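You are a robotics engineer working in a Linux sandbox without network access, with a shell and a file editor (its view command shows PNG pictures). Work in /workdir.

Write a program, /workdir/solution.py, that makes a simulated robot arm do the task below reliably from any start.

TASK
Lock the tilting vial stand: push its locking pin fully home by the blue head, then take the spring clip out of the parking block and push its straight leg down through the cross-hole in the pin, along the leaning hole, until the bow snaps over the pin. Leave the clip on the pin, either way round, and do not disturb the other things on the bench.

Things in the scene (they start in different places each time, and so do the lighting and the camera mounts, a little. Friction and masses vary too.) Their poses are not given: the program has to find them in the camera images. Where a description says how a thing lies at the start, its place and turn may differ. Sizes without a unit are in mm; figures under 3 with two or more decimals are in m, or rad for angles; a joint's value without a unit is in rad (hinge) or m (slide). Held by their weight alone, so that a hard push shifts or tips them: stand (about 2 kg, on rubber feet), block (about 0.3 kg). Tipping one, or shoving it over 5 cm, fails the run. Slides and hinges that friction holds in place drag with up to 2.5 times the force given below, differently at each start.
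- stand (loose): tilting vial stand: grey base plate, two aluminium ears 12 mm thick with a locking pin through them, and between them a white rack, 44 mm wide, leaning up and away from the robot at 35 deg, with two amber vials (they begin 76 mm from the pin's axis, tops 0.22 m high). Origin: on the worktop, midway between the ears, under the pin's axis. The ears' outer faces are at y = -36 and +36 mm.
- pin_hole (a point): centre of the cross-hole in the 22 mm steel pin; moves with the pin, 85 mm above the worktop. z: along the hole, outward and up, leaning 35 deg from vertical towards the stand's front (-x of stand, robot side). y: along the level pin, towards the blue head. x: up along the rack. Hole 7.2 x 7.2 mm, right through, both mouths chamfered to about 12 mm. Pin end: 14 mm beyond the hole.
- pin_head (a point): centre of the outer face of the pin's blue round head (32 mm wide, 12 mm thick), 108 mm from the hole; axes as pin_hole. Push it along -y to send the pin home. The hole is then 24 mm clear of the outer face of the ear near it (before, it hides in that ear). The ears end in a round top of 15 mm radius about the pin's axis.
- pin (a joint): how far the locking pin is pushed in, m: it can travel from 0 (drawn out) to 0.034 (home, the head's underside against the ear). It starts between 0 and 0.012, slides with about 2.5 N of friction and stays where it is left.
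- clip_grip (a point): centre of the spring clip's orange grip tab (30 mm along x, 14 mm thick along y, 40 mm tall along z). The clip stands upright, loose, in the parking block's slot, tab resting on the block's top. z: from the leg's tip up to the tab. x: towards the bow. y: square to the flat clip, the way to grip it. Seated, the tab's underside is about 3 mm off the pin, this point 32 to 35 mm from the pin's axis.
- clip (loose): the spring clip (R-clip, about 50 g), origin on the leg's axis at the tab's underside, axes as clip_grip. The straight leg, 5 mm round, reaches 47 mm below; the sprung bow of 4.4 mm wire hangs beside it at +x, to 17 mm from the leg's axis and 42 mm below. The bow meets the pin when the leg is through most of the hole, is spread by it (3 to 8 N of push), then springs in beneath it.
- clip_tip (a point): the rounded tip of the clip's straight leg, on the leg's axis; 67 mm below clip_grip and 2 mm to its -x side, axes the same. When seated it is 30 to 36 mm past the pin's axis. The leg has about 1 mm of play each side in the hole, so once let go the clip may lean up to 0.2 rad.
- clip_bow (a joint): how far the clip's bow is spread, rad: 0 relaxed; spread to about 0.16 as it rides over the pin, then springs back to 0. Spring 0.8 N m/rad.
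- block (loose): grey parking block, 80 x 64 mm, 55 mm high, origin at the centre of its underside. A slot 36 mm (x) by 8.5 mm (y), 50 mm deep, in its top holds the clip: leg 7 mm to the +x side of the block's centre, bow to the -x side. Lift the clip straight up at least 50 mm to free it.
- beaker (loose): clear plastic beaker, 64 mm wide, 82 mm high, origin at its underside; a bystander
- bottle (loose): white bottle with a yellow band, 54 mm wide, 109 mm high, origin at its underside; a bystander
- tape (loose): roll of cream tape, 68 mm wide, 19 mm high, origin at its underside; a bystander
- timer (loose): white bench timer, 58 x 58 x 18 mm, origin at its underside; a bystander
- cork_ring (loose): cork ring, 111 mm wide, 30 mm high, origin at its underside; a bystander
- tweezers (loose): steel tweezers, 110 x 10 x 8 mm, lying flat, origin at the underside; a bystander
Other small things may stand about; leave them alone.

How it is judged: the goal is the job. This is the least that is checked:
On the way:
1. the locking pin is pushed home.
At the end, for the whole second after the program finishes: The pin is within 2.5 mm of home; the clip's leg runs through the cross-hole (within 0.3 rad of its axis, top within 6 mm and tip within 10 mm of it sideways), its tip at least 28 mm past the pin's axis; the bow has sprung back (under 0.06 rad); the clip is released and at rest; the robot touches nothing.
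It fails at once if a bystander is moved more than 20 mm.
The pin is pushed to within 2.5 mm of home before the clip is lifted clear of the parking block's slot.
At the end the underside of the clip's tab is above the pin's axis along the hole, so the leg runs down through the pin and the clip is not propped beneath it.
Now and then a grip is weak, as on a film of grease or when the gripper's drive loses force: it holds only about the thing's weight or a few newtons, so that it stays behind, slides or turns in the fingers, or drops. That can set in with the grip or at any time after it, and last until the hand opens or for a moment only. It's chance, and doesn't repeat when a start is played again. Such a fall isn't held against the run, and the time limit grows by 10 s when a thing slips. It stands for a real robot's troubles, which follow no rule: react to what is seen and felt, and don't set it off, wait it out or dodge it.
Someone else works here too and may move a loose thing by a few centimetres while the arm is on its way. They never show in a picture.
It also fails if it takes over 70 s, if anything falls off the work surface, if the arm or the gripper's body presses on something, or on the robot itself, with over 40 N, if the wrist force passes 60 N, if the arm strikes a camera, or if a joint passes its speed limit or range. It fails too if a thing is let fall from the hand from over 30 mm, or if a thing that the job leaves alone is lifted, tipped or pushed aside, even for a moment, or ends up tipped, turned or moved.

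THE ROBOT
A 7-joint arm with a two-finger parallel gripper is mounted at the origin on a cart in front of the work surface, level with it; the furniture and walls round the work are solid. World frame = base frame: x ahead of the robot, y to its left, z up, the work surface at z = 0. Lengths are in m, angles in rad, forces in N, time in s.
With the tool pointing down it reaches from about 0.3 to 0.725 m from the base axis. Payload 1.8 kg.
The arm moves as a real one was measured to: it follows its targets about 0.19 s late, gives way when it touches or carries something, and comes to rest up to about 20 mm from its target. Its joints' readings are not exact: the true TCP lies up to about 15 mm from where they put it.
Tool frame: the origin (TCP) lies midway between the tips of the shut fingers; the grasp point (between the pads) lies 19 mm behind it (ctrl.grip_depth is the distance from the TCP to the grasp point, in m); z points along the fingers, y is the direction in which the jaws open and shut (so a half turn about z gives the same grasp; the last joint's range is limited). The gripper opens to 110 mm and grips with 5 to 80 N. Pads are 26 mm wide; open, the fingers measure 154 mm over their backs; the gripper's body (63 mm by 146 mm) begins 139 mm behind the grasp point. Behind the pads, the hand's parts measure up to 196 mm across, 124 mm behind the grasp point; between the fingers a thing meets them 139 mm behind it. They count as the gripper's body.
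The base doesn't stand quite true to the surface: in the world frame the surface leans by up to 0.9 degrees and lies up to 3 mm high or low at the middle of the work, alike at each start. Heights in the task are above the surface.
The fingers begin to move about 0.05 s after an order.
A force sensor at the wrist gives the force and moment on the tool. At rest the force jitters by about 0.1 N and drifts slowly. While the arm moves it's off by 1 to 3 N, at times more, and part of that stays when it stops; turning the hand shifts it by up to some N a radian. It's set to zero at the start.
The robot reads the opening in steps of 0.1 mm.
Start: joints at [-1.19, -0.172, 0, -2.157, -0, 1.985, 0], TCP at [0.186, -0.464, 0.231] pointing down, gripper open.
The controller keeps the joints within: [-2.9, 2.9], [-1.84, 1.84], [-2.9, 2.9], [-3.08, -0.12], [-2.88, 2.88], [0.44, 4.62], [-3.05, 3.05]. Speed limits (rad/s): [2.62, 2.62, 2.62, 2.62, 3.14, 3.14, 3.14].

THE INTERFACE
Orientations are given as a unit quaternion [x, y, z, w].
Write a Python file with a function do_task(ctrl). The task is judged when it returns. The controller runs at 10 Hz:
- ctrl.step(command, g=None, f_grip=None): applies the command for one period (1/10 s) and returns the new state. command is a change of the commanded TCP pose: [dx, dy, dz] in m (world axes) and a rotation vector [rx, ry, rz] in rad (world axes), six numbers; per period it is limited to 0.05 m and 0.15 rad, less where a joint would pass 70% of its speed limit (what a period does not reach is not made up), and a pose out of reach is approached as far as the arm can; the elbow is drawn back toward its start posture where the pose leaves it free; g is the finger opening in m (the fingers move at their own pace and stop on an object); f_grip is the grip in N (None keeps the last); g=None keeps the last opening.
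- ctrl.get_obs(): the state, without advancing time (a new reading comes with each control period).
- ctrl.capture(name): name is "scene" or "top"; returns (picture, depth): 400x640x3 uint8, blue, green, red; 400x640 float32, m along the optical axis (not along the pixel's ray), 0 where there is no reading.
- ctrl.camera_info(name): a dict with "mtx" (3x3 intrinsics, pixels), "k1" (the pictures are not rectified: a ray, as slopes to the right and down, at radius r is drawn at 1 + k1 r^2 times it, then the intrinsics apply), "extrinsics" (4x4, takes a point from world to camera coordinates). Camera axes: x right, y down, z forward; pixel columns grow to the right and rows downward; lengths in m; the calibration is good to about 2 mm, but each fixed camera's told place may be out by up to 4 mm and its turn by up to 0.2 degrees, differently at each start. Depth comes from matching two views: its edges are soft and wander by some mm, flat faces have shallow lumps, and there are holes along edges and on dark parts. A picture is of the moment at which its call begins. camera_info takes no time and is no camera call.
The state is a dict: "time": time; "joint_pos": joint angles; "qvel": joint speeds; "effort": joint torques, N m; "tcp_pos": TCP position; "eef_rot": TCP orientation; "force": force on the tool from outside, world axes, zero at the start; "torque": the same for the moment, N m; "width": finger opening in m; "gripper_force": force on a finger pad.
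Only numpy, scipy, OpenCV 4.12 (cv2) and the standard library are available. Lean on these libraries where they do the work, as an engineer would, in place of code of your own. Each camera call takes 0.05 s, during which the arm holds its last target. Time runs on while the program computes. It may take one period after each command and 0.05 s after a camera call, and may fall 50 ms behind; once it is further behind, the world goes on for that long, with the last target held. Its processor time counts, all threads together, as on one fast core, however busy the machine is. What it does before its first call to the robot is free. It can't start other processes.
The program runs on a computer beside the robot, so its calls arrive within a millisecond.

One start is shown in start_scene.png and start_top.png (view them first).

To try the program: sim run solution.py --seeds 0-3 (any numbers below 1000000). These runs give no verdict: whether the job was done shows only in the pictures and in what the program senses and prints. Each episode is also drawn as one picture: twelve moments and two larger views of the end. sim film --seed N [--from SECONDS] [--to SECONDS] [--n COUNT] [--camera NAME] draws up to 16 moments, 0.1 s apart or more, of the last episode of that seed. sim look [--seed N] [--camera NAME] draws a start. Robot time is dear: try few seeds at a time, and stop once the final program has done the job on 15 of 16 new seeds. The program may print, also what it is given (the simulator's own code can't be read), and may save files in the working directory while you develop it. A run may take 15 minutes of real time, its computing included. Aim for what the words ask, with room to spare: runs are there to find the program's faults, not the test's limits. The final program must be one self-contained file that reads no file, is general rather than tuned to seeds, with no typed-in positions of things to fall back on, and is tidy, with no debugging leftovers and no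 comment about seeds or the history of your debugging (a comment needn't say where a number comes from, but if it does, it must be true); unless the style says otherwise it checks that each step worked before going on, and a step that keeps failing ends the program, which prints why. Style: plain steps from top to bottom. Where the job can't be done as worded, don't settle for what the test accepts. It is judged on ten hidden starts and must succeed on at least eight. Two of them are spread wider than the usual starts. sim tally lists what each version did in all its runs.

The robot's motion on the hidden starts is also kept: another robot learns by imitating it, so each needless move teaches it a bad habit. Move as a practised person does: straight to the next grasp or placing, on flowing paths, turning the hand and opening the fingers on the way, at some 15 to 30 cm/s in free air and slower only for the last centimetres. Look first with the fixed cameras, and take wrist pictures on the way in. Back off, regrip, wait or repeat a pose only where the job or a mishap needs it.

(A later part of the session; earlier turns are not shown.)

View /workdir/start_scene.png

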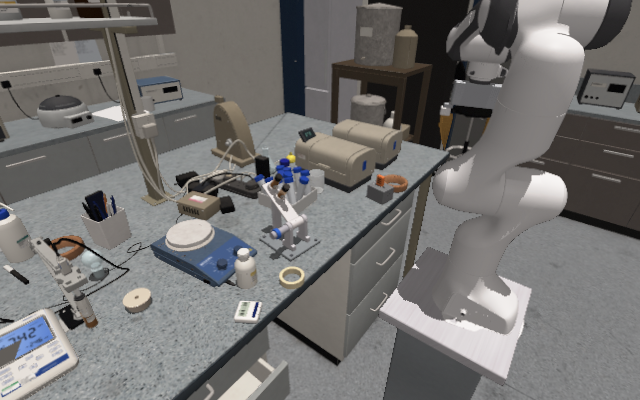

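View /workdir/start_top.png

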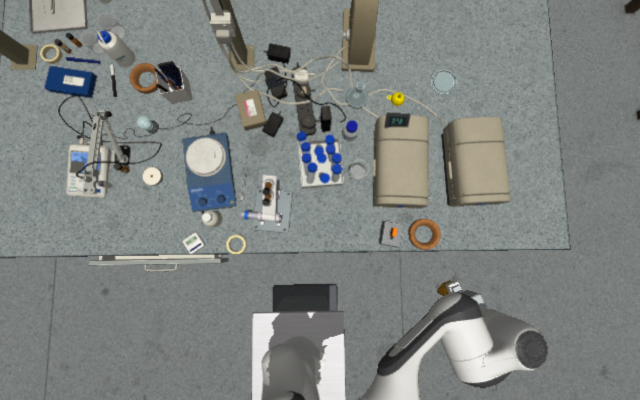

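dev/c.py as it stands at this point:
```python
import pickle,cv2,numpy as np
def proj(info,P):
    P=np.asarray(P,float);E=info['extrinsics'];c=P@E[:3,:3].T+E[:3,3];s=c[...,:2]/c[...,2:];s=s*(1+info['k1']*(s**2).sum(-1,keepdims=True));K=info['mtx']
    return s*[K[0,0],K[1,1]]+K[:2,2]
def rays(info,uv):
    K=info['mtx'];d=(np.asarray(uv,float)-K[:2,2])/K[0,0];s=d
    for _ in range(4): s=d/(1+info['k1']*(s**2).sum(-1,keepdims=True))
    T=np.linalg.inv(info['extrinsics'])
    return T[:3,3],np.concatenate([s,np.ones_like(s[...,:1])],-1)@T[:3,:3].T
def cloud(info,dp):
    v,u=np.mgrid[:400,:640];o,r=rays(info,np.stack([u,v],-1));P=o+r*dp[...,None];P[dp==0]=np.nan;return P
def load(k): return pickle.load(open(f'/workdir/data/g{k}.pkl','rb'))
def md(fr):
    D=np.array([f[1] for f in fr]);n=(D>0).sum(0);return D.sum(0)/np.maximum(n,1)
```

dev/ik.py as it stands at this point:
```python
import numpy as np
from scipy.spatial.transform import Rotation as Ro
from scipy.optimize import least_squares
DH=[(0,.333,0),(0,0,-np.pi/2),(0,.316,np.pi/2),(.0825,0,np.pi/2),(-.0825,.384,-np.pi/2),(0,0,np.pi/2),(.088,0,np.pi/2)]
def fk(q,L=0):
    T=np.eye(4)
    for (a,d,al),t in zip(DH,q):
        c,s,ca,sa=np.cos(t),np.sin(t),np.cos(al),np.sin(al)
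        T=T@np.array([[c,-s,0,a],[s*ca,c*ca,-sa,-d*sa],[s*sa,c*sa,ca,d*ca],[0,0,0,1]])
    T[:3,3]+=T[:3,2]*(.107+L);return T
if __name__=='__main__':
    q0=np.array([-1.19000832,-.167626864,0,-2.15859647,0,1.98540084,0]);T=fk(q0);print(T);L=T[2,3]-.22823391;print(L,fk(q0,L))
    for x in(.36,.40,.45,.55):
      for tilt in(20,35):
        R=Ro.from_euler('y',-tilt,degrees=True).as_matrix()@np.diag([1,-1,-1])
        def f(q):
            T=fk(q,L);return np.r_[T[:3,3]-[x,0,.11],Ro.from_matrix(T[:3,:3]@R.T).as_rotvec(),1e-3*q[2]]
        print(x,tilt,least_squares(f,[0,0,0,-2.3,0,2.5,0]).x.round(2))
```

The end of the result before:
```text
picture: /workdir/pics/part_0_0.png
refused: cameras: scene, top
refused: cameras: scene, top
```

```bash
cd /workdir; cat > dev/a2.py <<'E'
from c import *
from ik import *
np.set_printoptions(suppress=True,linewidth=200,precision=1)
log,caps,I=pickle.load(open('data/e1.pkl','rb'))
L=.2413
def jac(q):
    T=fk(q,L);J=[]
    for i in range(7):
        d=q.copy();d[i]+=1e-6;U=fk(d,L);J.append(np.r_[U[:3,3]-T[:3,3],Ro.from_matrix(U[:3,:3]@T[:3,:3].T).as_rotvec()]/1e-6)
    return np.array(J).T
for i,(p,qt,o) in enumerate(log):
    q=o['joint_pos'].copy()
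    for _ in range(5):
        T=fk(q,L);e=np.r_[p-T[:3,3],(Ro.from_quat(qt)*Ro.from_matrix(T[:3,:3]).inv()).as_rotvec()];q+=np.linalg.pinv(jac(q))@e
    if i>25 and i%2==0: print('%.1f'%o['time'],(q-o['joint_pos'])*1e3,(o['joint_pos']-log[i-1][2]['joint_pos'])*1e3,(o['joint_pos']*1e3).round())
print(jac(log[60][2]['joint_pos'])*1e3)
E
python3 dev/a2.py
```

```text
2.8 [  4.2   6.8  -3.6  -1.6  -0.7  18.1 -18.5] [ 6.5  2.5 -4.6 -0.  -0.   2.4  0. ] [ -395.  -663.   224. -2732.   257.  2314.  -334.]
3.0 [  0.7   5.4   2.   -2.   -6.5  17.2 -11.8] [ 7.   1.1 -8.3 -0.  -3.   1.   0. ] [ -381.  -660.   208. -2732.   254.  2317.  -334.]
3.2 [-1.   5.4  5.8 -1.9 -6.8 17.2 -3.6] [ 7.1  0.7 -7.9 -0.4 -5.4  0.9  0. ] [ -367.  -659.   192. -2732.   243.  2319.  -334.]
3.4 [-2.7  5.2  8.8 -1.6 -6.5 17.   4.2] [ 6.7  0.7 -7.2 -0.4 -5.3  0.9  0. ] [ -353.  -657.   178. -2733.   233.  2320.  -334.]
3.7 [-3.7 10.6 13.  -9.4 -4.7 30.3 11. ] [ 3.6  0.6 -3.6 -0.5 -2.9  1.3 -0. ] [ -339.  -655.   162. -2734.   222.  2323.  -334.]
3.9 [ -1.6  35.7  18.2 -34.1   2.1  76.4  11.3] [ 6.3  4.6 -4.9 -8.4 -2.4 15.3  0. ] [ -328.  -649.   153. -2745.   216.  2344.  -334.]
4.1 [  0.6  63.6  20.  -41.5   6.5 107.7   9.5] [  8.1  17.1  -3.5 -21.7  -0.   40.   -0. ] [ -312.  -622.   145. -2783.   215.  2412.  -334.]
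4.3 [  1.1  59.4  15.8 -22.4   5.6  86.6   9.9] [  7.9  28.   -2.7 -22.2   0.   48.2   0. ] [ -296.  -570.   139. -2829.   215.  2508.  -334.]
4.5 [-1.4 21.3 12.1 -1.9 -0.3 34.8 13.9] [ 5.1 22.4 -2.6 -9.5 -0.  28.4  0. ] [ -284.  -520.   134. -2855.   215.  2578.  -334.]
4.7 [-3.6  2.4 12.5  1.  -4.2 15.9 16.7] [ 2.5  5.2 -2.4 -0.   0.   5.  -0. ] [ -278.  -501.   129. -2858.   215.  2597.  -334.]
4.9 [-5.3  2.3 14.   0.9 -6.6 14.2 18.4] [ 2.  -0.  -2.1  0.  -0.1  0.6 -0. ] [ -274.  -501.   125. -2858.   215.  2599.  -334.]
5.1 [-6.1  2.5 15.   0.8 -7.1 14.3 20.4] [ 1.6  0.  -2.1 -0.  -1.4  0.1 -0. ] [ -271.  -501.   121. -2858.   213.  2599.  -334.]
5.3 [-6.4  2.6 15.9  0.7 -7.  14.5 22.4] [ 1.6  0.  -2.1  0.  -1.5  0.   0. ] [ -268.  -501.   117. -2858.   210.  2599.  -334.]
5.6 [-7.4 10.1 17.8  6.2 -7.5 16.  25.8] [ 0.9  0.  -1.   0.  -0.9  0.6 -0. ] [ -264.  -501.   112. -2858.   207.  2600.  -334.]
5.8 [-8.2 17.5 18.8 11.8 -7.6 15.8 28.1] [ 1.5  0.  -1.4 -0.  -1.5  1.2  0.5] [ -261.  -501.   110. -2858.   204.  2602.  -334.]
6.0 [-8.6 23.4 18.8 17.3 -7.9 14.3 28.7] [ 1.8  1.2 -1.6 -0.  -2.   2.   1.7] [ -258.  -499.   107. -2858.   200.  2605.  -331.]
6.2 [-9.  26.8 18.6 22.9 -8.2 11.4 29. ] [ 1.9  2.1 -1.6  0.  -2.   2.6  1.8] [ -254.  -495.   103. -2858.   196.  2610.  -327.]
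6.4 [-9.3 29.6 18.4 27.8 -8.6  8.8 29.1] [ 2.   2.4 -1.7  0.6 -2.1  2.   1.9] [ -250.  -491.   100. -2857.   192.  2615.  -323.]
6.6 [-9.4 30.9 18.3 29.1 -8.9  8.3 29.3] [ 2.   3.2 -1.8  2.5 -2.1  1.   1.9] [ -246.  -485.    96. -2853.   188.  2617.  -319.]
6.8 [-9.1 24.4 17.5 23.8 -8.6  7.1 28.5] [ 2.   3.2 -2.1  2.4 -2.1  0.6  1.7] [ -242.  -478.    92. -2848.   183.  2619.  -316.]
7.0 [-8.9 21.5 17.4 21.9 -8.6  6.9 28.5] [ 1.9  1.  -2.4  0.4 -2.   0.2  1.3] [ -238.  -475.    88. -2846.   179.  2619.  -313.]
7.2 [-8.6 14.3 16.6 16.1 -8.1  5.5 27.5] [ 2.  -0.  -2.4 -0.  -1.8  0.   1.2] [ -234.  -475.    83. -2846.   175.  2619.  -310.]
7.4 [-8.3  7.2 16.5 10.3 -7.9  4.2 27.4] [ 1.7  0.  -2.5  0.  -1.6  0.   0.7] [ -231.  -475.    78. -2846.   172.  2619.  -309.]
7.6 [-8.   0.1 16.5  4.5 -7.7  2.9 27.4] [ 1.5  0.  -2.3  0.  -1.5  0.   0.6] [ -228.  -475.    73. -2846.   169.  2619.  -308.]
7.8 [-7.8 -7.1 16.4 -1.2 -7.5  1.4 27.4] [ 1.4  0.  -2.1 -0.  -1.4  0.   0.5] [ -225.  -475.    69. -2846.   166.  2619.  -307.]
8.0 [ -7.5 -14.3  16.4  -7.   -7.3  -0.1  27.4] [ 1.2 -0.  -1.9 -0.  -1.2 -0.   0.4] [ -222.  -475.    65. -2846.   164.  2619.  -306.]
8.2 [ -7.3 -21.6  16.4 -12.2  -7.2  -1.7  27.4] [ 1.1 -0.  -1.7 -0.4 -1.1  0.   0.3] [ -220.  -475.    62. -2847.   161.  2619.  -305.]
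8.4 [ -7.2 -21.5  17.  -10.3  -7.2  -1.6  28.3] [ 0.9 -0.  -1.4 -1.  -1.  -0.   0.3] [ -218.  -475.    59. -2849.   159.  2619.  -304.]
8.6 [ -7.2 -21.5  17.1  -9.8  -7.2  -1.4  28.3] [ 0.9 -0.  -1.1 -0.1 -1.  -0.   0.7] [ -216.  -475.    57. -2849.   157.  2619.  -303.]
8.8 [ -5.5 -22.8  20.4 -10.9  -6.4  -1.4  32.4] [ 1.1 -0.  -0.5  0.  -0.7  0.   1.4] [ -214.  -475.    55. -2849.   156.  2619.  -301.]
9.0 [ -5.4 -24.   21.5 -11.7  -6.8  -1.2  33.7] [ 2.5  0.  -0.  -0.1 -0.6  0.   3. ] [ -210.  -475.    55. -2849.   154.  2619.  -296.]
9.2 [ -5.7 -25.2  22.3 -12.3  -7.4  -1.1  34.5] [ 2.4  0.  -0.  -0.2 -0.6  0.   2.9] [ -205.  -475.    55. -2850.   153.  2619.  -290.]
9.4 [ -5.9 -26.3  23.3 -12.9  -7.9  -0.9  35.5] [ 2.3 -0.  -0.  -0.2 -0.6 -0.   2.9] [ -200.  -475.    55. -2850.   152.  2619.  -284.]
9.6 [ -6.  -27.4  24.2 -13.5  -8.4  -0.8  36.5] [ 2.4  0.  -0.  -0.2 -0.6 -0.   2.9] [ -196.  -475.    55. -2851.   151.  2619.  -278.]
9.8 [ -6.2 -27.9  25.2 -13.7  -8.9  -0.7  37.5] [ 2.3 -0.4  0.  -0.3 -0.6  0.   2.9] [ -191.  -476.    55. -2851.   150.  2619.  -272.]
10.0 [ -8.  -26.9  22.5 -13.  -10.1  -0.5  34. ] [ 1.8 -0.5  0.  -0.4 -0.7  0.   2.3] [ -187.  -477.    55. -2852.   148.  2619.  -267.]
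10.2 [ -8.1 -26.3  21.3 -12.7  -9.7  -0.5  32.6] [ 0.3 -0.2 -0.  -0.1 -0.7  0.   0.8] [ -186.  -477.    55. -2852.   147.  2619.  -265.]
10.4 [ -9.7 -25.1  16.7 -11.9  -9.8  -0.4  27.2] [-0.   0.  -0.   0.  -0.7 -0.   0.2] [ -185.  -477.    55. -2852.   145.  2619.  -264.]
10.6 [-10.8 -23.9  13.1 -11.   -9.7  -0.3  23. ] [ 0.  -0.  -1.3  0.  -1.3  0.  -0. ] [ -185.  -477.    54. -2852.   143.  2619.  -264.]
10.8 [-10.4 -22.7  11.7 -10.2  -9.8  -0.1  19.9] [ 0.  -0.  -3.   0.  -1.8  0.   0. ] [ -185.  -477.    48. -2852.   140.  2619.  -264.]
11.0 [ -9.8 -21.4  10.6  -9.3 -10.1   0.2  16.8] [-0.  -0.  -2.8  0.  -1.6 -0.   0. ] [ -185.  -477.    42. -2852.   136.  2619.  -264.]
11.2 [ -9.5 -20.1   9.3  -8.4 -10.4   0.3  13.7] [ 0.  -0.  -2.7 -0.  -1.6  0.   0. ] [ -185.  -477.    37. -2852.   133.  2619.  -264.]
11.4 [ -9.1 -18.8   8.1  -7.5 -10.7   0.5  10.6] [-0.   0.  -2.7 -0.  -1.5  0.  -0. ] [ -186.  -477.    32. -2852.   130.  2619.  -264.]
11.6 [ -7.1 -18.7  10.4  -7.5 -10.3   0.6  12.1] [ 0.  -0.  -2.  -0.  -1.1  0.  -0. ] [ -185.  -477.    27. -2852.   128.  2619.  -264.]
11.8 [ -6.4 -18.7  10.8  -7.5  -9.8   0.7  12.5] [-0.  -0.  -0.3 -0.  -0.5 -0.  -0. ] [ -185.  -477.    26. -2852.   126.  2619.  -264.]
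12.0 [ -6.5 -23.7  11.   -5.2  -9.9  -6.5  13.6] [-0.  -0.  -0.3  0.  -0.6 -0.  -0. ] [ -185.  -477.    25. -2852.   125.  2619.  -264.]
12.2 [ -6.5 -27.2  11.1  -2.8  -9.7 -13.8  14.6] [ 0.  -1.  -0.4 -0.  -0.8  0.  -0. ] [ -185.  -478.    25. -2852.   124.  2619.  -264.]
12.4 [ -6.5 -27.8  11.3  -0.5  -9.5 -20.9  15.6] [ 0.  -2.3 -0.3 -0.  -0.8  0.  -0. ] [ -185.  -483.    24. -2852.   122.  2619.  -264.]
12.6 [ -6.5 -27.6  11.5   2.   -9.3 -28.   16.6] [ 0.  -2.4 -0.3  0.  -0.8 -0.  -0. ] [ -185.  -488.    23. -2852.   121.  2619.  -264.]
12.8 [ -6.5 -27.8  11.7   4.4  -9.  -35.2  17.6] [-0.  -2.2 -0.3 -0.  -0.7  0.  -0. ] [ -185.  -492.    23. -2852.   119.  2619.  -264.]
13.0 [ -6.6 -28.   11.9   6.9  -8.9 -41.9  18.7] [ 0.2 -2.2 -0.4  0.  -0.7 -0.4 -0. ] [ -185.  -496.    22. -2852.   118.  2619.  -264.]
13.2 [ -6.5 -23.2  12.2   6.9  -8.4 -38.2  19.2] [ 0.4 -2.3 -0.6  0.  -0.6 -1.8  0. ] [ -185.  -501.    21. -2852.   117.  2615.  -264.]
13.4 [ -6.6 -21.4  12.5   6.9  -8.2 -37.   19.8] [ 0.5 -0.4 -0.6  0.  -0.5 -0.3  0. ] [ -184.  -503.    19. -2852.   116.  2614.  -264.]
13.6 [ -6.3 -16.8  12.6   4.4  -7.6 -29.8  19.9] [ 0.5 -0.  -0.7 -0.  -0.4 -0.  -0. ] [ -183.  -503.    18. -2852.   115.  2614.  -264.]
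13.8 [ -6.2 -12.1  12.9   1.9  -7.4 -22.7  19.8] [ 0.6  0.  -0.7 -0.  -0.2  0.  -0. ] [ -182.  -503.    17. -2852.   114.  2614.  -264.]
14.0 [ -6.   -7.4  13.2  -0.6  -7.1 -15.5  19.8] [ 0.5 -0.  -0.7 -0.  -0.2  0.  -0. ] [ -180.  -503.    15. -2852.   114.  2614.  -264.]
14.2 [-5.9 -2.6 13.5 -1.5 -6.9 -8.2 19.7] [ 0.5  0.  -0.7 -1.  -0.2 -0.  -0. ] [ -179.  -503.    14. -2854.   114.  2614.  -264.]
14.4 [-5.7  2.3 13.7 -1.  -6.7 -1.  19.6] [ 0.5 -0.  -0.6 -1.5 -0.1 -0.  -0. ] [ -178.  -503.    13. -2857.   113.  2614.  -264.]
14.6 [-5.5  7.2 13.9 -0.6 -6.5  6.3 19.4] [ 0.5  0.  -0.6 -1.4 -0.1  0.   0. ] [ -177.  -503.    12. -2859.   113.  2614.  -264.]
14.8 [-5.9  6.9 14.2  1.6 -6.9  6.4 19.9] [ 0.5  0.2 -0.5 -0.9 -0.2  0.  -0. ] [ -176.  -503.    11. -2862.   113.  2614.  -264.]
15.0 [-6.   6.7 14.4  1.9 -6.9  6.4 20.3] [ 0.3  0.  -0.4 -0.  -0.3 -0.  -0. ] [ -175.  -502.    10. -2862.   112.  2614.  -264.]
15.2 [ -8.5  15.3  17.5  14.6 -10.6  -9.1  24.9] [ 0.2  0.  -0.2  0.  -0.5  0.  -0. ] [ -175.  -502.     9. -2862.   112.  2614.  -264.]
15.4 [-19.1  60.1  31.1  82.4 -25.9 -88.7  45.7] [ 0.   2.9  0.   0.8 -4.4 -1.6  1.3] [ -175.  -499.     9. -2861.   106.  2613.  -262.]
15.6 [ -24.8  132.3   43.7  170.8  -42.8 -165.3   66.6] [ -0.   19.5   0.1  32.7 -13.6 -49.3  11.8] [ -175.  -470.     9. -2816.    83.  2539.  -244.]
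15.8 [ -18.3  191.3   40.5  223.6  -50.2 -199.5   72.2] [  0.   46.3   5.9  67.8 -16.3 -80.4  18.6] [ -175.  -391.    18. -2696.    51.  2391.  -209.]
16.0 [  -7.2  201.2   26.8  226.3  -45.8 -193.9   63.4] [  0.   67.8   7.2  84.  -14.7 -86.7  17.2] [ -175.  -265.    32. -2533.    20.  2218.  -173.]
16.2 [   2.4  153.7   15.   177.5  -36.6 -152.5   52.5] [  0.   70.1   4.4  78.  -10.2 -71.4  10.8] [ -175.  -123.    43. -2371.    -3.  2065.  -148.]
16.4 [  7.2  76.1   8.2 100.1 -27.9 -92.8  43.7] [  1.5  50.    0.5  52.1  -5.2 -42.3   5.3] [ -173.   -11.    46. -2252.   -16.  1965.  -135.]
16.6 [  7.5  23.2   5.1  46.4 -23.4 -53.8  38.3] [  1.3  19.7  -0.   20.2  -1.5 -14.1   2. ] [ -171.    44.    46. -2197.   -20.  1924.  -130.]
16.8 [  6.9  14.3   4.1  34.5 -22.5 -43.7  36.5] [ 0.7  1.   0.   3.  -0.3 -3.5  0.6] [ -169.    53.    46. -2185.   -21.  1914.  -128.]
17.0 [  6.3  14.3   3.5  32.4 -22.3 -41.1  35.7] [ 0.5  0.   0.   0.6 -0.1 -0.6  0.3] [ -168.    53.    46. -2183.   -21.  1911.  -127.]
17.2 [  5.8  14.4   3.1  32.3 -22.2 -40.8  35.2] [ 0.4 -0.   0.   0.  -0.  -0.1  0.2] [ -167.    53.    46. -2182.   -21.  1911.  -127.]
17.5 [  5.   13.3   2.4  31.3 -22.1 -39.8  34.3] [ 0.8  0.   0.   0.  -0.  -0.   0.4] [ -166.    53.    46. -2182.   -21.  1911.  -126.]
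17.7 [  2.   -7.4  -0.2   9.6 -21.  -19.4  28.2] [ 0.5 -0.  -0.9 -0.  -0.   0.   0. ] [ -165.    53.    45. -2183.   -21.  1911.  -126.]
17.9 [ -4.1 -62.6  -5.2 -49.3 -17.7  36.3  10.8] [-0.  -1.2 -3.7  0.  -0.   0.1 -0. ] [ -165.    52.    39. -2182.   -21.  1911.  -126.]
18.1 [ -10.7 -117.9  -10.5 -113.6  -12.1   86.3  -16.8] [  0.  -19.5  -8.1 -17.6  -0.   24.7  -0. ] [ -165.    25.    25. -2204.   -21.  1944.  -126.]
18.3 [ -14.  -133.1  -16.  -132.    -5.8   99.9  -41.7] [  0.  -39.5 -11.3 -40.1   0.   40.3  -6.5] [ -165.   -46.     4. -2275.   -21.  2019.  -133.]
18.5 [ -11.7 -112.1  -17.4 -112.4   -0.4   87.1  -43.8] [ -3.6 -43.6 -10.2 -44.4  -0.   41.  -13.6] [ -169.  -133.   -18. -2364.   -21.  2102.  -158.]
18.7 [ -5.4 -72.4 -12.7 -72.    3.1  56.6 -34. ] [ -4.5 -33.7  -7.1 -34.9   0.   30.5 -11.7] [ -178.  -207.   -34. -2440.   -21.  2170.  -183.]
18.9 [ -0.8 -35.6  -7.5 -33.5   4.   26.7 -23.9] [ -2.2 -17.3  -2.1 -18.2   0.   14.3  -4.8] [ -184.  -250.   -41. -2485.   -21.  2206.  -197.]
19.1 [ -0.1 -22.4  -6.8 -18.9   4.1  15.9 -21.8] [-0.1 -3.7  0.  -4.4  0.   3.4 -0.4] [ -185.  -263.   -41. -2500.   -21.  2217.  -199.]
19.3 [ -0.1 -22.   -6.8 -17.2   4.2  13.6 -21.4] [-0.   0.  -0.  -0.4 -0.   0.7 -0.2] [ -185.  -264.   -41. -2501.   -21.  2220.  -199.]
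19.5 [  0.  -22.   -6.5 -17.2   4.3  13.3 -20.9] [-0.3 -0.  -0.  -0.  -0.   0.1 -0.3] [ -186.  -264.   -41. -2501.   -21.  2220.  -200.]
19.7 [  0.4 -22.   -6.  -17.2   4.4  13.3 -20.3] [-0.4 -0.  -0.  -0.  -0.   0.  -0.3] [ -186.  -264.   -41. -2501.   -21.  2220.  -200.]
[[  59.5 -208.6   27.4  529.2   29.1  298.4    0. ]
 [ 419.1   53.2  271.2  -62.6   94.3 -107.4    0. ]
 [   0.  -420.8  -21.7  498.2    8.6  168.8    0. ]
 [  -0.   247.3 -456.8 -160.9  683.7 -293.6  255.3]
 [  -0.   968.9  116.6 -985.9 -145.7 -952.     9.4]
 [1000.    -0.   881.9   47.  -715.   -86.8 -966.8]]
```

```bash
cd /workdir; cat > dev/z.py <<'E'
from c import *
rows=[]
for k,P in((3,[.5,.12,.09]),(7,[.56,.1,.09])):
    d=load(k);r=[]
    for n in('top','scene'):
        u,v=proj(d[n+'_info'],P).astype(int);h=45
        im=np.mean([f[0] for f in d[n]],0).astype('u1')
        r.append(cv2.resize(im[v-h:v+h,u-h:u+h],None,fx=10,fy=10,interpolation=cv2.INTER_CUBIC))
    rows.append(np.hstack(r))
cv2.imwrite('pics/v.png',np.vstack(rows))
E
python3 dev/z.py
```

View /workdir/pics/v.png

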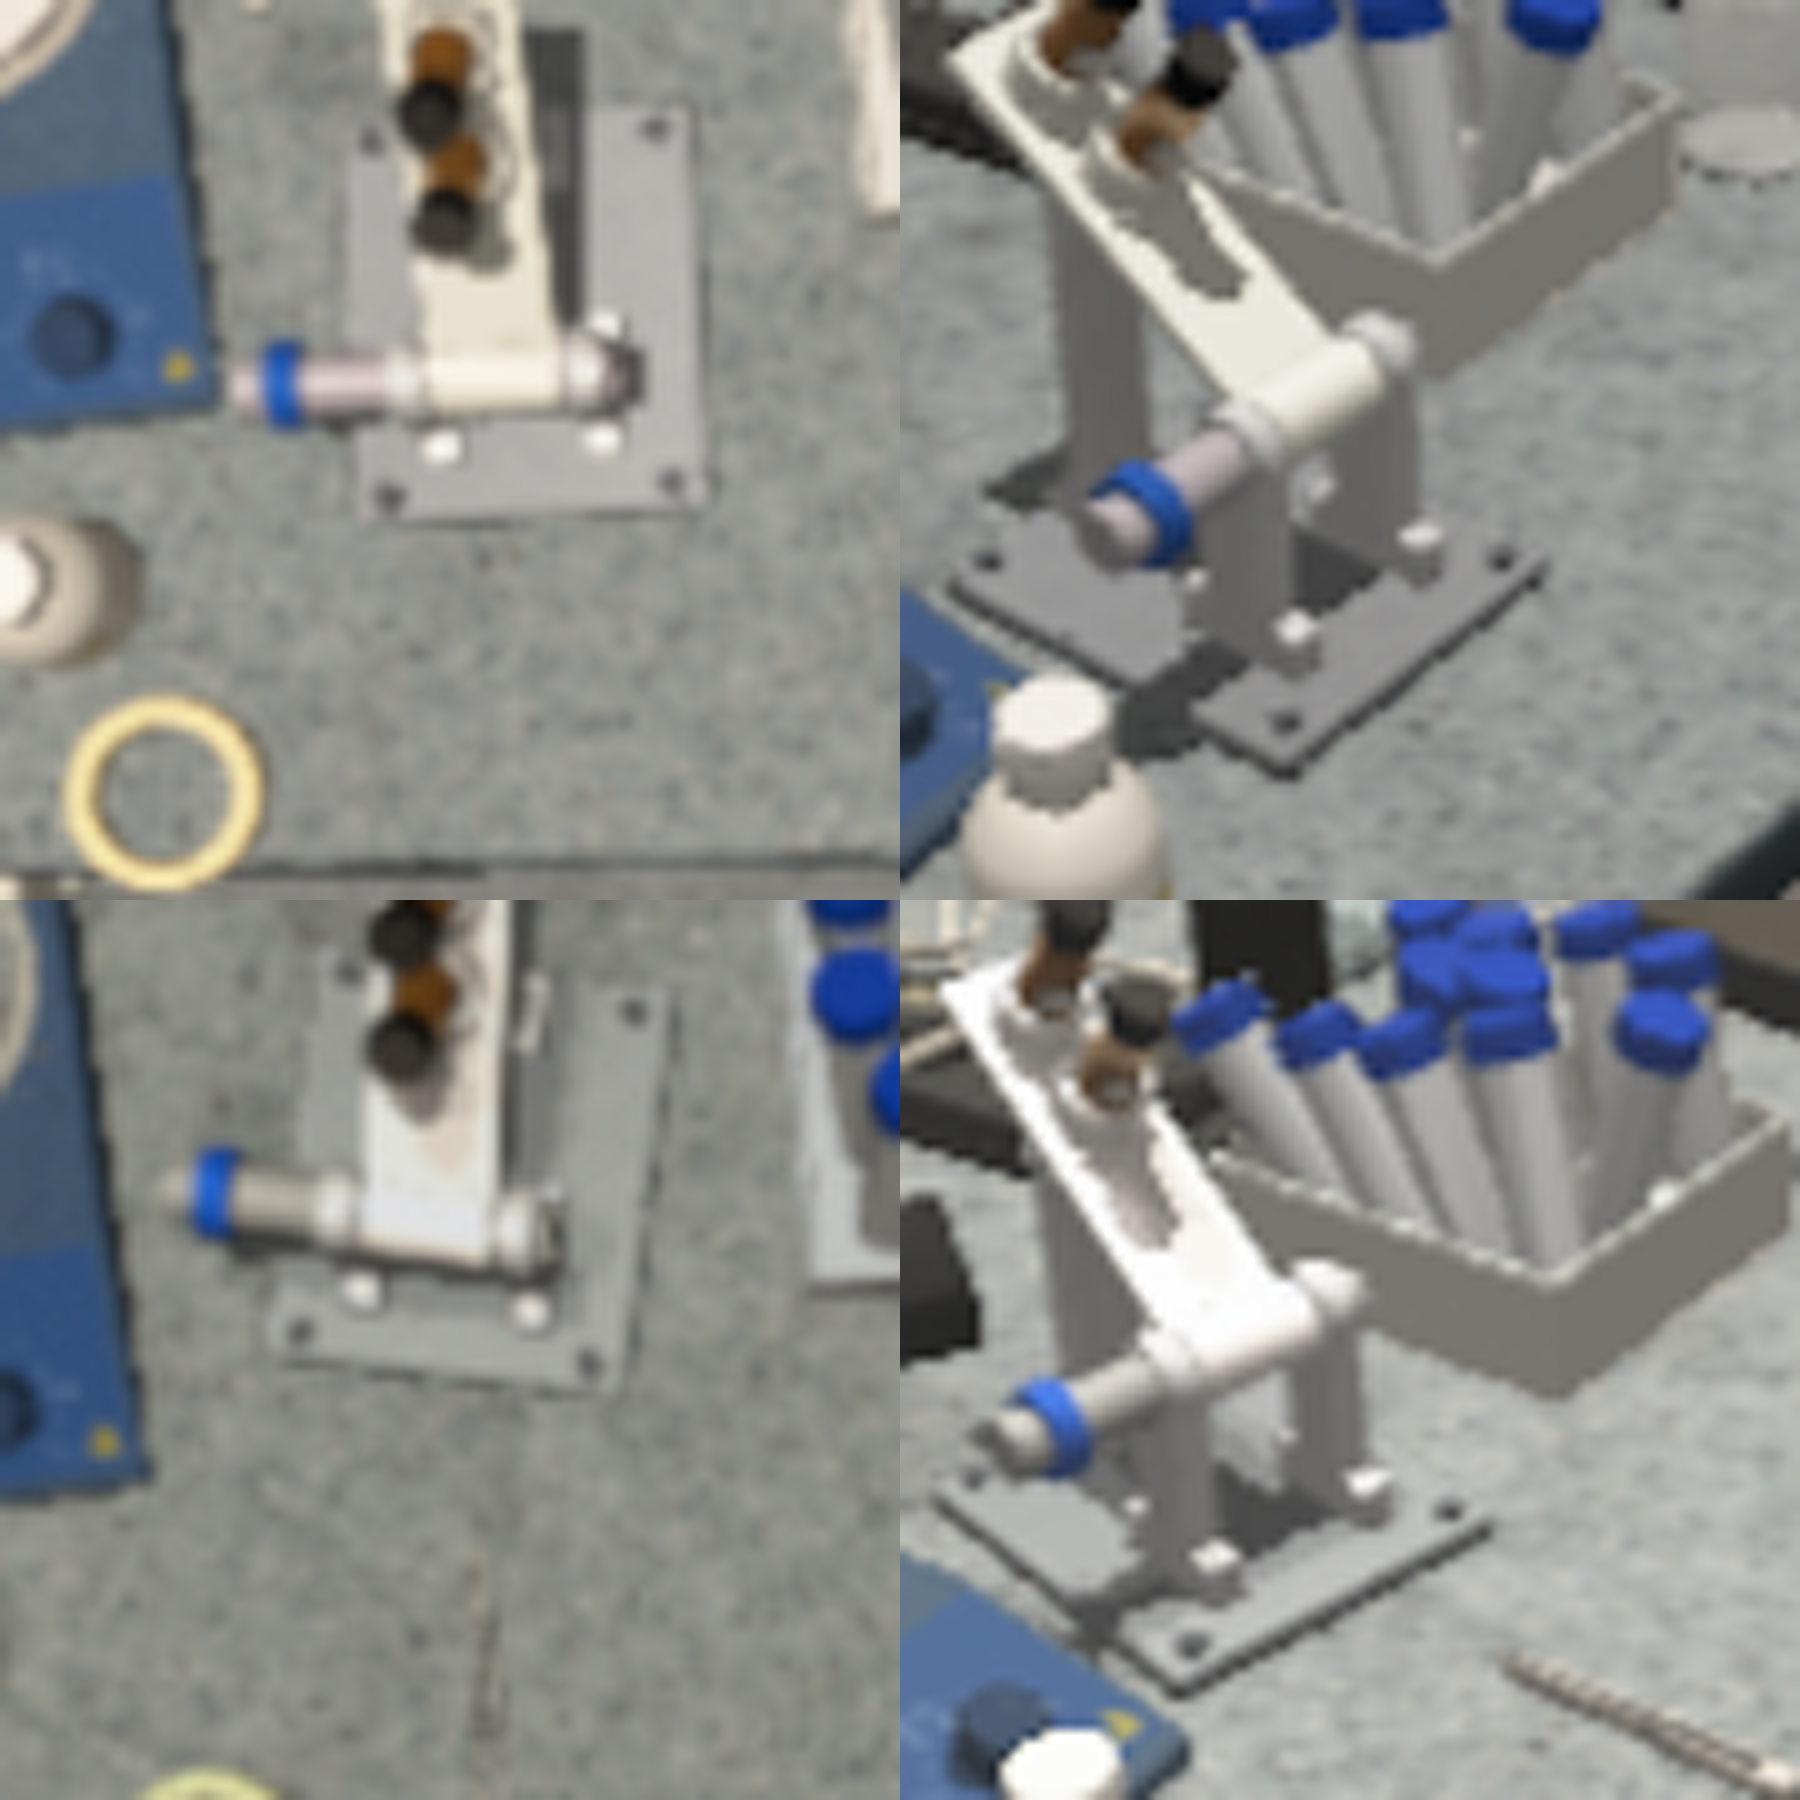

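```bash
cd /workdir; cat > dev/vis.py <<'E'
import itertools
import cv2
import numpy as np
from scipy.optimize import least_squares
from scipy.spatial.transform import Rotation
cv2.setNumThreads(1)
LEAN=np.radians(35)
def rot(axis, angle):
    return cv2.Rodrigues(np.eye(3)["xyz".index(axis)] * angle)[0]
def box(x, y, z):
    return np.array(list(itertools.product(x, y, z)), float)
def rod(a, b, radius, n=16):
    a, b = np.array(a, float), np.array(b, float)
    u, v = np.linalg.svd((b - a)[None])[2][1:]
    t = np.arange(n)[:, None] * 2 * np.pi / n
    ring = radius * (np.cos(t) * u + np.sin(t) * v)
    return np.vstack([a + ring, b + ring])
TINTS={'blue':(1,0,-1),'orange':(0,-1,1),'amber':(-1,0,1),'light':(.33,.34,.33),'dark':(-.33,-.34,-.33),'grey':(.33,.34,.33)}
class View:
    def __init__(self, info, picture, depth, shift=np.zeros(3)):
        self.R = info["extrinsics"][:3, :3]
        self.eye = -self.R.T @ info["extrinsics"][:3, 3] + shift
        self.f, self.centre, self.k1 = info["mtx"][0, 0], info["mtx"][:2, 2], info["k1"]
        self.picture, self.depth = picture.astype(np.float32), depth
    def project(self, points):
        c = (points - self.eye) @ self.R.T
        s = c[..., :2] / c[..., 2:]
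        return self.centre + self.f * s * (1 + self.k1 * (s * s).sum(-1, keepdims=True))
    def range(self,points): return (points - self.eye) @ self.R[2]
    def cloud(self):
        v, u = np.nonzero(self.depth)
        d = (np.c_[u, v] - self.centre) / self.f
        s = d / (1 + self.k1 * (d * d).sum(1, keepdims=True))
        return self.eye + (np.c_[s, np.ones(len(s))] * self.depth[v, u, None]) @ self.R
    def sample(self, image, uv, how=cv2.INTER_LINEAR):
        return cv2.remap(image, uv.astype(np.float32), None, how)
    def edges(self, corners, tint, reach, hiders=()):
        uv = self.project(corners)
        hull = cv2.convexHull(uv.astype(np.float32), returnPoints=False)[:, 0]
        nxt = np.roll(hull, -1)
        side = uv[nxt] - uv[hull]
        length = np.linalg.norm(side, axis=1)
        ends = np.cumsum(length)
        s = np.arange(0.5, ends[-1], 1.0)
        k = np.searchsorted(ends, s)
        t = 1 - (ends[k] - s) / length[k]
        mix = np.zeros((len(s), len(uv)))
        mix[np.arange(len(s)), hull[k]], mix[np.arange(len(s)), nxt[k]] = 1 - t, t
        normal = side[k, ::-1] * [1, -1] / length[k, None]
        at = mix @ uv
        steps = np.arange(-reach - 1, reach + 1.01, 0.25)
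        line = at[:, None] + steps[:, None] * normal[:, None]
        profile = self.sample(self.picture, line, cv2.INTER_CUBIC) @ np.float32(TINTS[tint])
        drop, steps = profile[:, :-6] - profile[:, 6:], steps[3:-3]
        if tint == "grey": drop = np.abs(drop)
        best = np.argmax(drop * np.exp(-0.5 * (steps / reach) ** 2), axis=1)
        near = np.abs(steps - steps[best, None]) < 0.6
        peak = np.argmax(np.where(near, drop, -np.inf), axis=1)
        i = np.clip(peak, 1, len(steps) - 2)
        a, b, c = (drop[np.arange(len(s)), i + j] for j in (-1, 0, 1))
        offset = steps[i] + 0.125 * (c - a) / np.maximum(2 * b - a - c, 1e-3)
        around = self.sample(self.depth, at[:, None] + np.array([-1,1,2.5])[:, None] * normal[:, None], cv2.INTER_NEAREST)
        seen = ~((around > 0) & (around < self.range(mix @ corners)[:, None] - 0.04)).any(1)
        for h in hiders:
            poly = cv2.convexHull(self.project(h).astype(np.float32))
            seen &= np.array([cv2.pointPolygonTest(poly, p, True) for p in at.tolist()]) < -1
        weight = np.clip((b - 6) / 24, 0, 1) * (b >= np.maximum(a, c)) * seen
        keep = weight > 0
        return mix[keep], normal[keep], (np.sum(at * normal, 1) + offset)[keep], weight[keep], seen.sum()

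def fit(views, model, guess, spread, reaches=(3, 2, 1.5), shifts=None):
    p = np.array(guess, float); guess=p.copy(); spread=np.array(spread,float)
    for reach in reaches:
        found=[]
        for vi,view in enumerate(views):
            parts=model(p,vi)
            for i,(corners,tint,w,hid) in enumerate(parts):
                if w>0:
                    e=view.edges(corners,tint,reach,[parts[j][0] for j in hid]);found.append((vi,i,w)+e)
        def misfit(p):
            P=[model(p,vi) for vi in range(len(views))]
            return np.concatenate([np.sum((mix@views[vi].project(P[vi][i][0]))*n,1)-goal for vi,i,w,mix,n,goal,wt,_ in found])
        W=np.concatenate([f[2]*f[6] for f in found])
        r=misfit(p);J=np.stack([(misfit(p+d)-r)/.01 for d in np.diag(spread*.01)],1)
        z=np.zeros(len(p));z0=(p-guess)/spread
        for _ in range(8):
            w=W/(1+((r+J@z)/(.3*reach))**2)**2
            z=-np.linalg.solve((J.T*w)@J+np.eye(len(p)),(J.T*w)@r+z0)
        p=p+z*spread
    res=r+J@z;k=0;sup={}
    for f in found:
        n=len(f[5]);sup[f[0],f[1]]=((np.abs(res[k:k+n])<.8).sum(),f[7]);k+=n
    return p,sup,res

CELL=.004; LOW=np.array([.28,-.6]); SIZE=(130,280)
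def height_map(views,plane):
    H=np.full(SIZE,-1,np.float32)
    for v in views:
        P=v.cloud();z=P[:,2]-P[:,:2]@plane[:2]-plane[2];ij=np.round((P[:,:2]-LOW)/CELL).astype(int)
        ok=(ij>=0).all(1)&(ij<SIZE).all(1)&(z<.24)&(z>-.03)
        np.maximum.at(H,tuple(ij[ok].T),z[ok].astype('f4'))
    return np.where(H>-1,H,cv2.dilate(H,np.ones((3,3))))
def search(H,probes,yaws):
    pad=45;Hp=np.pad(H,pad,constant_values=-1);best=(9,)
    costs={h:np.where(Hp<-.5,.7,np.minimum(np.abs(Hp-h)/.025,1)).astype('f4') for h in set(probes[:,2])}
    for yaw in yaws:
        C=np.zeros(SIZE,'f4')
        for (i,j),h in zip(np.round((probes@rot('z',yaw).T)[:,:2]/CELL).astype(int)+pad,probes[:,2]):
            C+=costs[h][i:i+SIZE[0],j:j+SIZE[1]]
        ij=np.unravel_index(C.argmin(),SIZE);best=min(best,(C[ij]/len(probes),*(LOW+np.array(ij)*CELL),yaw))
    return best
def worktop(views):
    out=[]
    for v in views:
        q=v.cloud()[::3];q=q[(np.abs(q[:,2])<.025)&(q[:,0]>.3)&(q[:,0]<.9)&(np.abs(q[:,1])<.6)]
        A=np.c_[q[:,:2],np.ones(len(q))];w=np.ones(len(q),bool)
        for tol in(.012,.008,.005,.004,.004): c=np.linalg.lstsq(A[w],q[w,2],rcond=None)[0];w=np.abs(A@c-q[:,2])<tol
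        out.append(c)
    return np.mean(out,0)
STAND_PROBES=np.vstack([box([0],[-.028,-.014,0,.014,.028,.042],[.097]),box([.03],[-.012,0,.012],[.112]),box([.115],[-.012,0,.012],[.175]),box([.06,.08],[0],[.195]),
  box([.035,.06,.09],[-.04,.04],[.01]),box([-.03],[-.03,0,.03],[.01]),box([.12],[-.04,.04],[0])])
BLOCK_PROBES=np.vstack([box([-.031,0,.031],[-.023,.023],[.055]),box([-.031,.031],[0],[.055]),box([-.003,.003],[0],[.08]),box([-.05,.05],[-.026,0,.026],[0]),box([-.034,0,.034],[-.042,.042],[0])])
def draw(view,parts,c,h=45,z=8):
    u,v=view.project(np.array(c)).astype(int)
    im=np.pad(view.picture.astype('u1'),((h,h),(h,h),(0,0)))
    a=cv2.resize(im[v:v+2*h,u:u+2*h],None,fx=z,fy=z,interpolation=cv2.INTER_CUBIC)
    for p in parts:
        uv=(view.project(p[0])-[u-h,v-h]+.5)*z-.5
        cv2.polylines(a,[(cv2.convexHull(uv.astype('f4'))*16).astype('i4')],True,(0,255,0),1,cv2.LINE_AA,4)
    return a
E
cat > dev/s1.py <<'E'
from vis import *
from c import load,md
import time,pickle
np.set_printoptions(suppress=True,linewidth=200,precision=4)
out=[]
for k in range(12):
    d=load(k);V=[View(d[n+'_info'],*d[n][0]) for n in('top','scene')]
    t=time.time();pl=worktop(V);t1=time.time();H=height_map(V,pl);t2=time.time()
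    s=search(H,STAND_PROBES,np.radians(np.arange(-60,61,4)));b=search(H,BLOCK_PROBES,np.radians(np.arange(-90,90,6)))
    print(k,pl,np.array(s),np.array(b),np.diff([t,t1,t2,time.time()]));out.append((pl,s,b))
pickle.dump(out,open('data/coarse.pkl','wb'))
cv2.imwrite('pics/v.png',cv2.resize(cv2.applyColorMap(np.clip((H[::-1,::-1]+.02)/.24*255,0,255).astype('u1'),cv2.COLORMAP_TURBO),None,fx=5,fy=5,interpolation=0))
E
OMP_NUM_THREADS=1 python3 dev/s1.py
```

View /workdir/pics/v.png

```text
0 [-0.0108 -0.0012  0.0012] [0.2123 0.56   0.112  0.2793] [ 0.1776  0.448  -0.212  -0.2094] [0.0434 0.0531 0.0139]
1 [-0.0126 -0.0014  0.0104] [0.1953 0.476  0.092  0.1396] [ 0.2602  0.448  -0.224   0.4189] [0.0334 0.0491 0.0131]
2 [-0.0108 -0.0021  0.0095] [ 0.236   0.472   0.052  -0.0698] [ 0.2486  0.468  -0.168  -0.3142] [0.0381 0.0516 0.0134]
3 [-0.0113 -0.0058  0.0095] [ 0.1987  0.524   0.124  -0.1396] [ 0.1981  0.456  -0.192   0.1047] [0.0284 0.0475 0.0135]
4 [-0.0121 -0.0048  0.0063] [ 0.1785  0.436   0.044  -0.1396] [ 0.2551  0.528  -0.188   0.5236] [0.0334 0.0488 0.0142]
5 [-0.0125 -0.0044  0.0092] [ 0.1971  0.444   0.008  -0.0698] [ 0.1915  0.408  -0.276   1.1519] [0.0291 0.0467 0.0136]
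6 [-0.011  -0.0051  0.0137] [0.185  0.508  0.052  0.0698] [ 0.2553  0.48   -0.224   0.3142] [0.0298 0.0487 0.0143]
7 [-0.0104 -0.0029  0.0099] [ 0.1606  0.604   0.116  -0.2094] [ 0.2451  0.428  -0.128   0.5236] [0.0326 0.0502 0.0144]
8 [-0.0105 -0.0038  0.0137] [0.2068 0.428  0.048  0.    ] [ 0.204   0.44   -0.168   0.5236] [0.0311 0.0504 0.0138]
9 [-0.0105 -0.0034  0.0093] [ 0.208   0.56    0.116  -0.2094] [ 0.2585  0.436  -0.288  -0.2094] [0.0287 0.047  0.0138]
10 [-0.0124 -0.0015  0.0076] [ 0.1835  0.448   0.     -0.2094] [ 0.2212  0.44   -0.308  -0.2094] [0.0307 0.0478 0.0137]
11 [-0.0145 -0.005   0.0081] [ 0.1831  0.448   0.04   -0.1396] [ 0.2089  0.472  -0.144  -0.2094] [0.0322 0.0486 0.0138]
```

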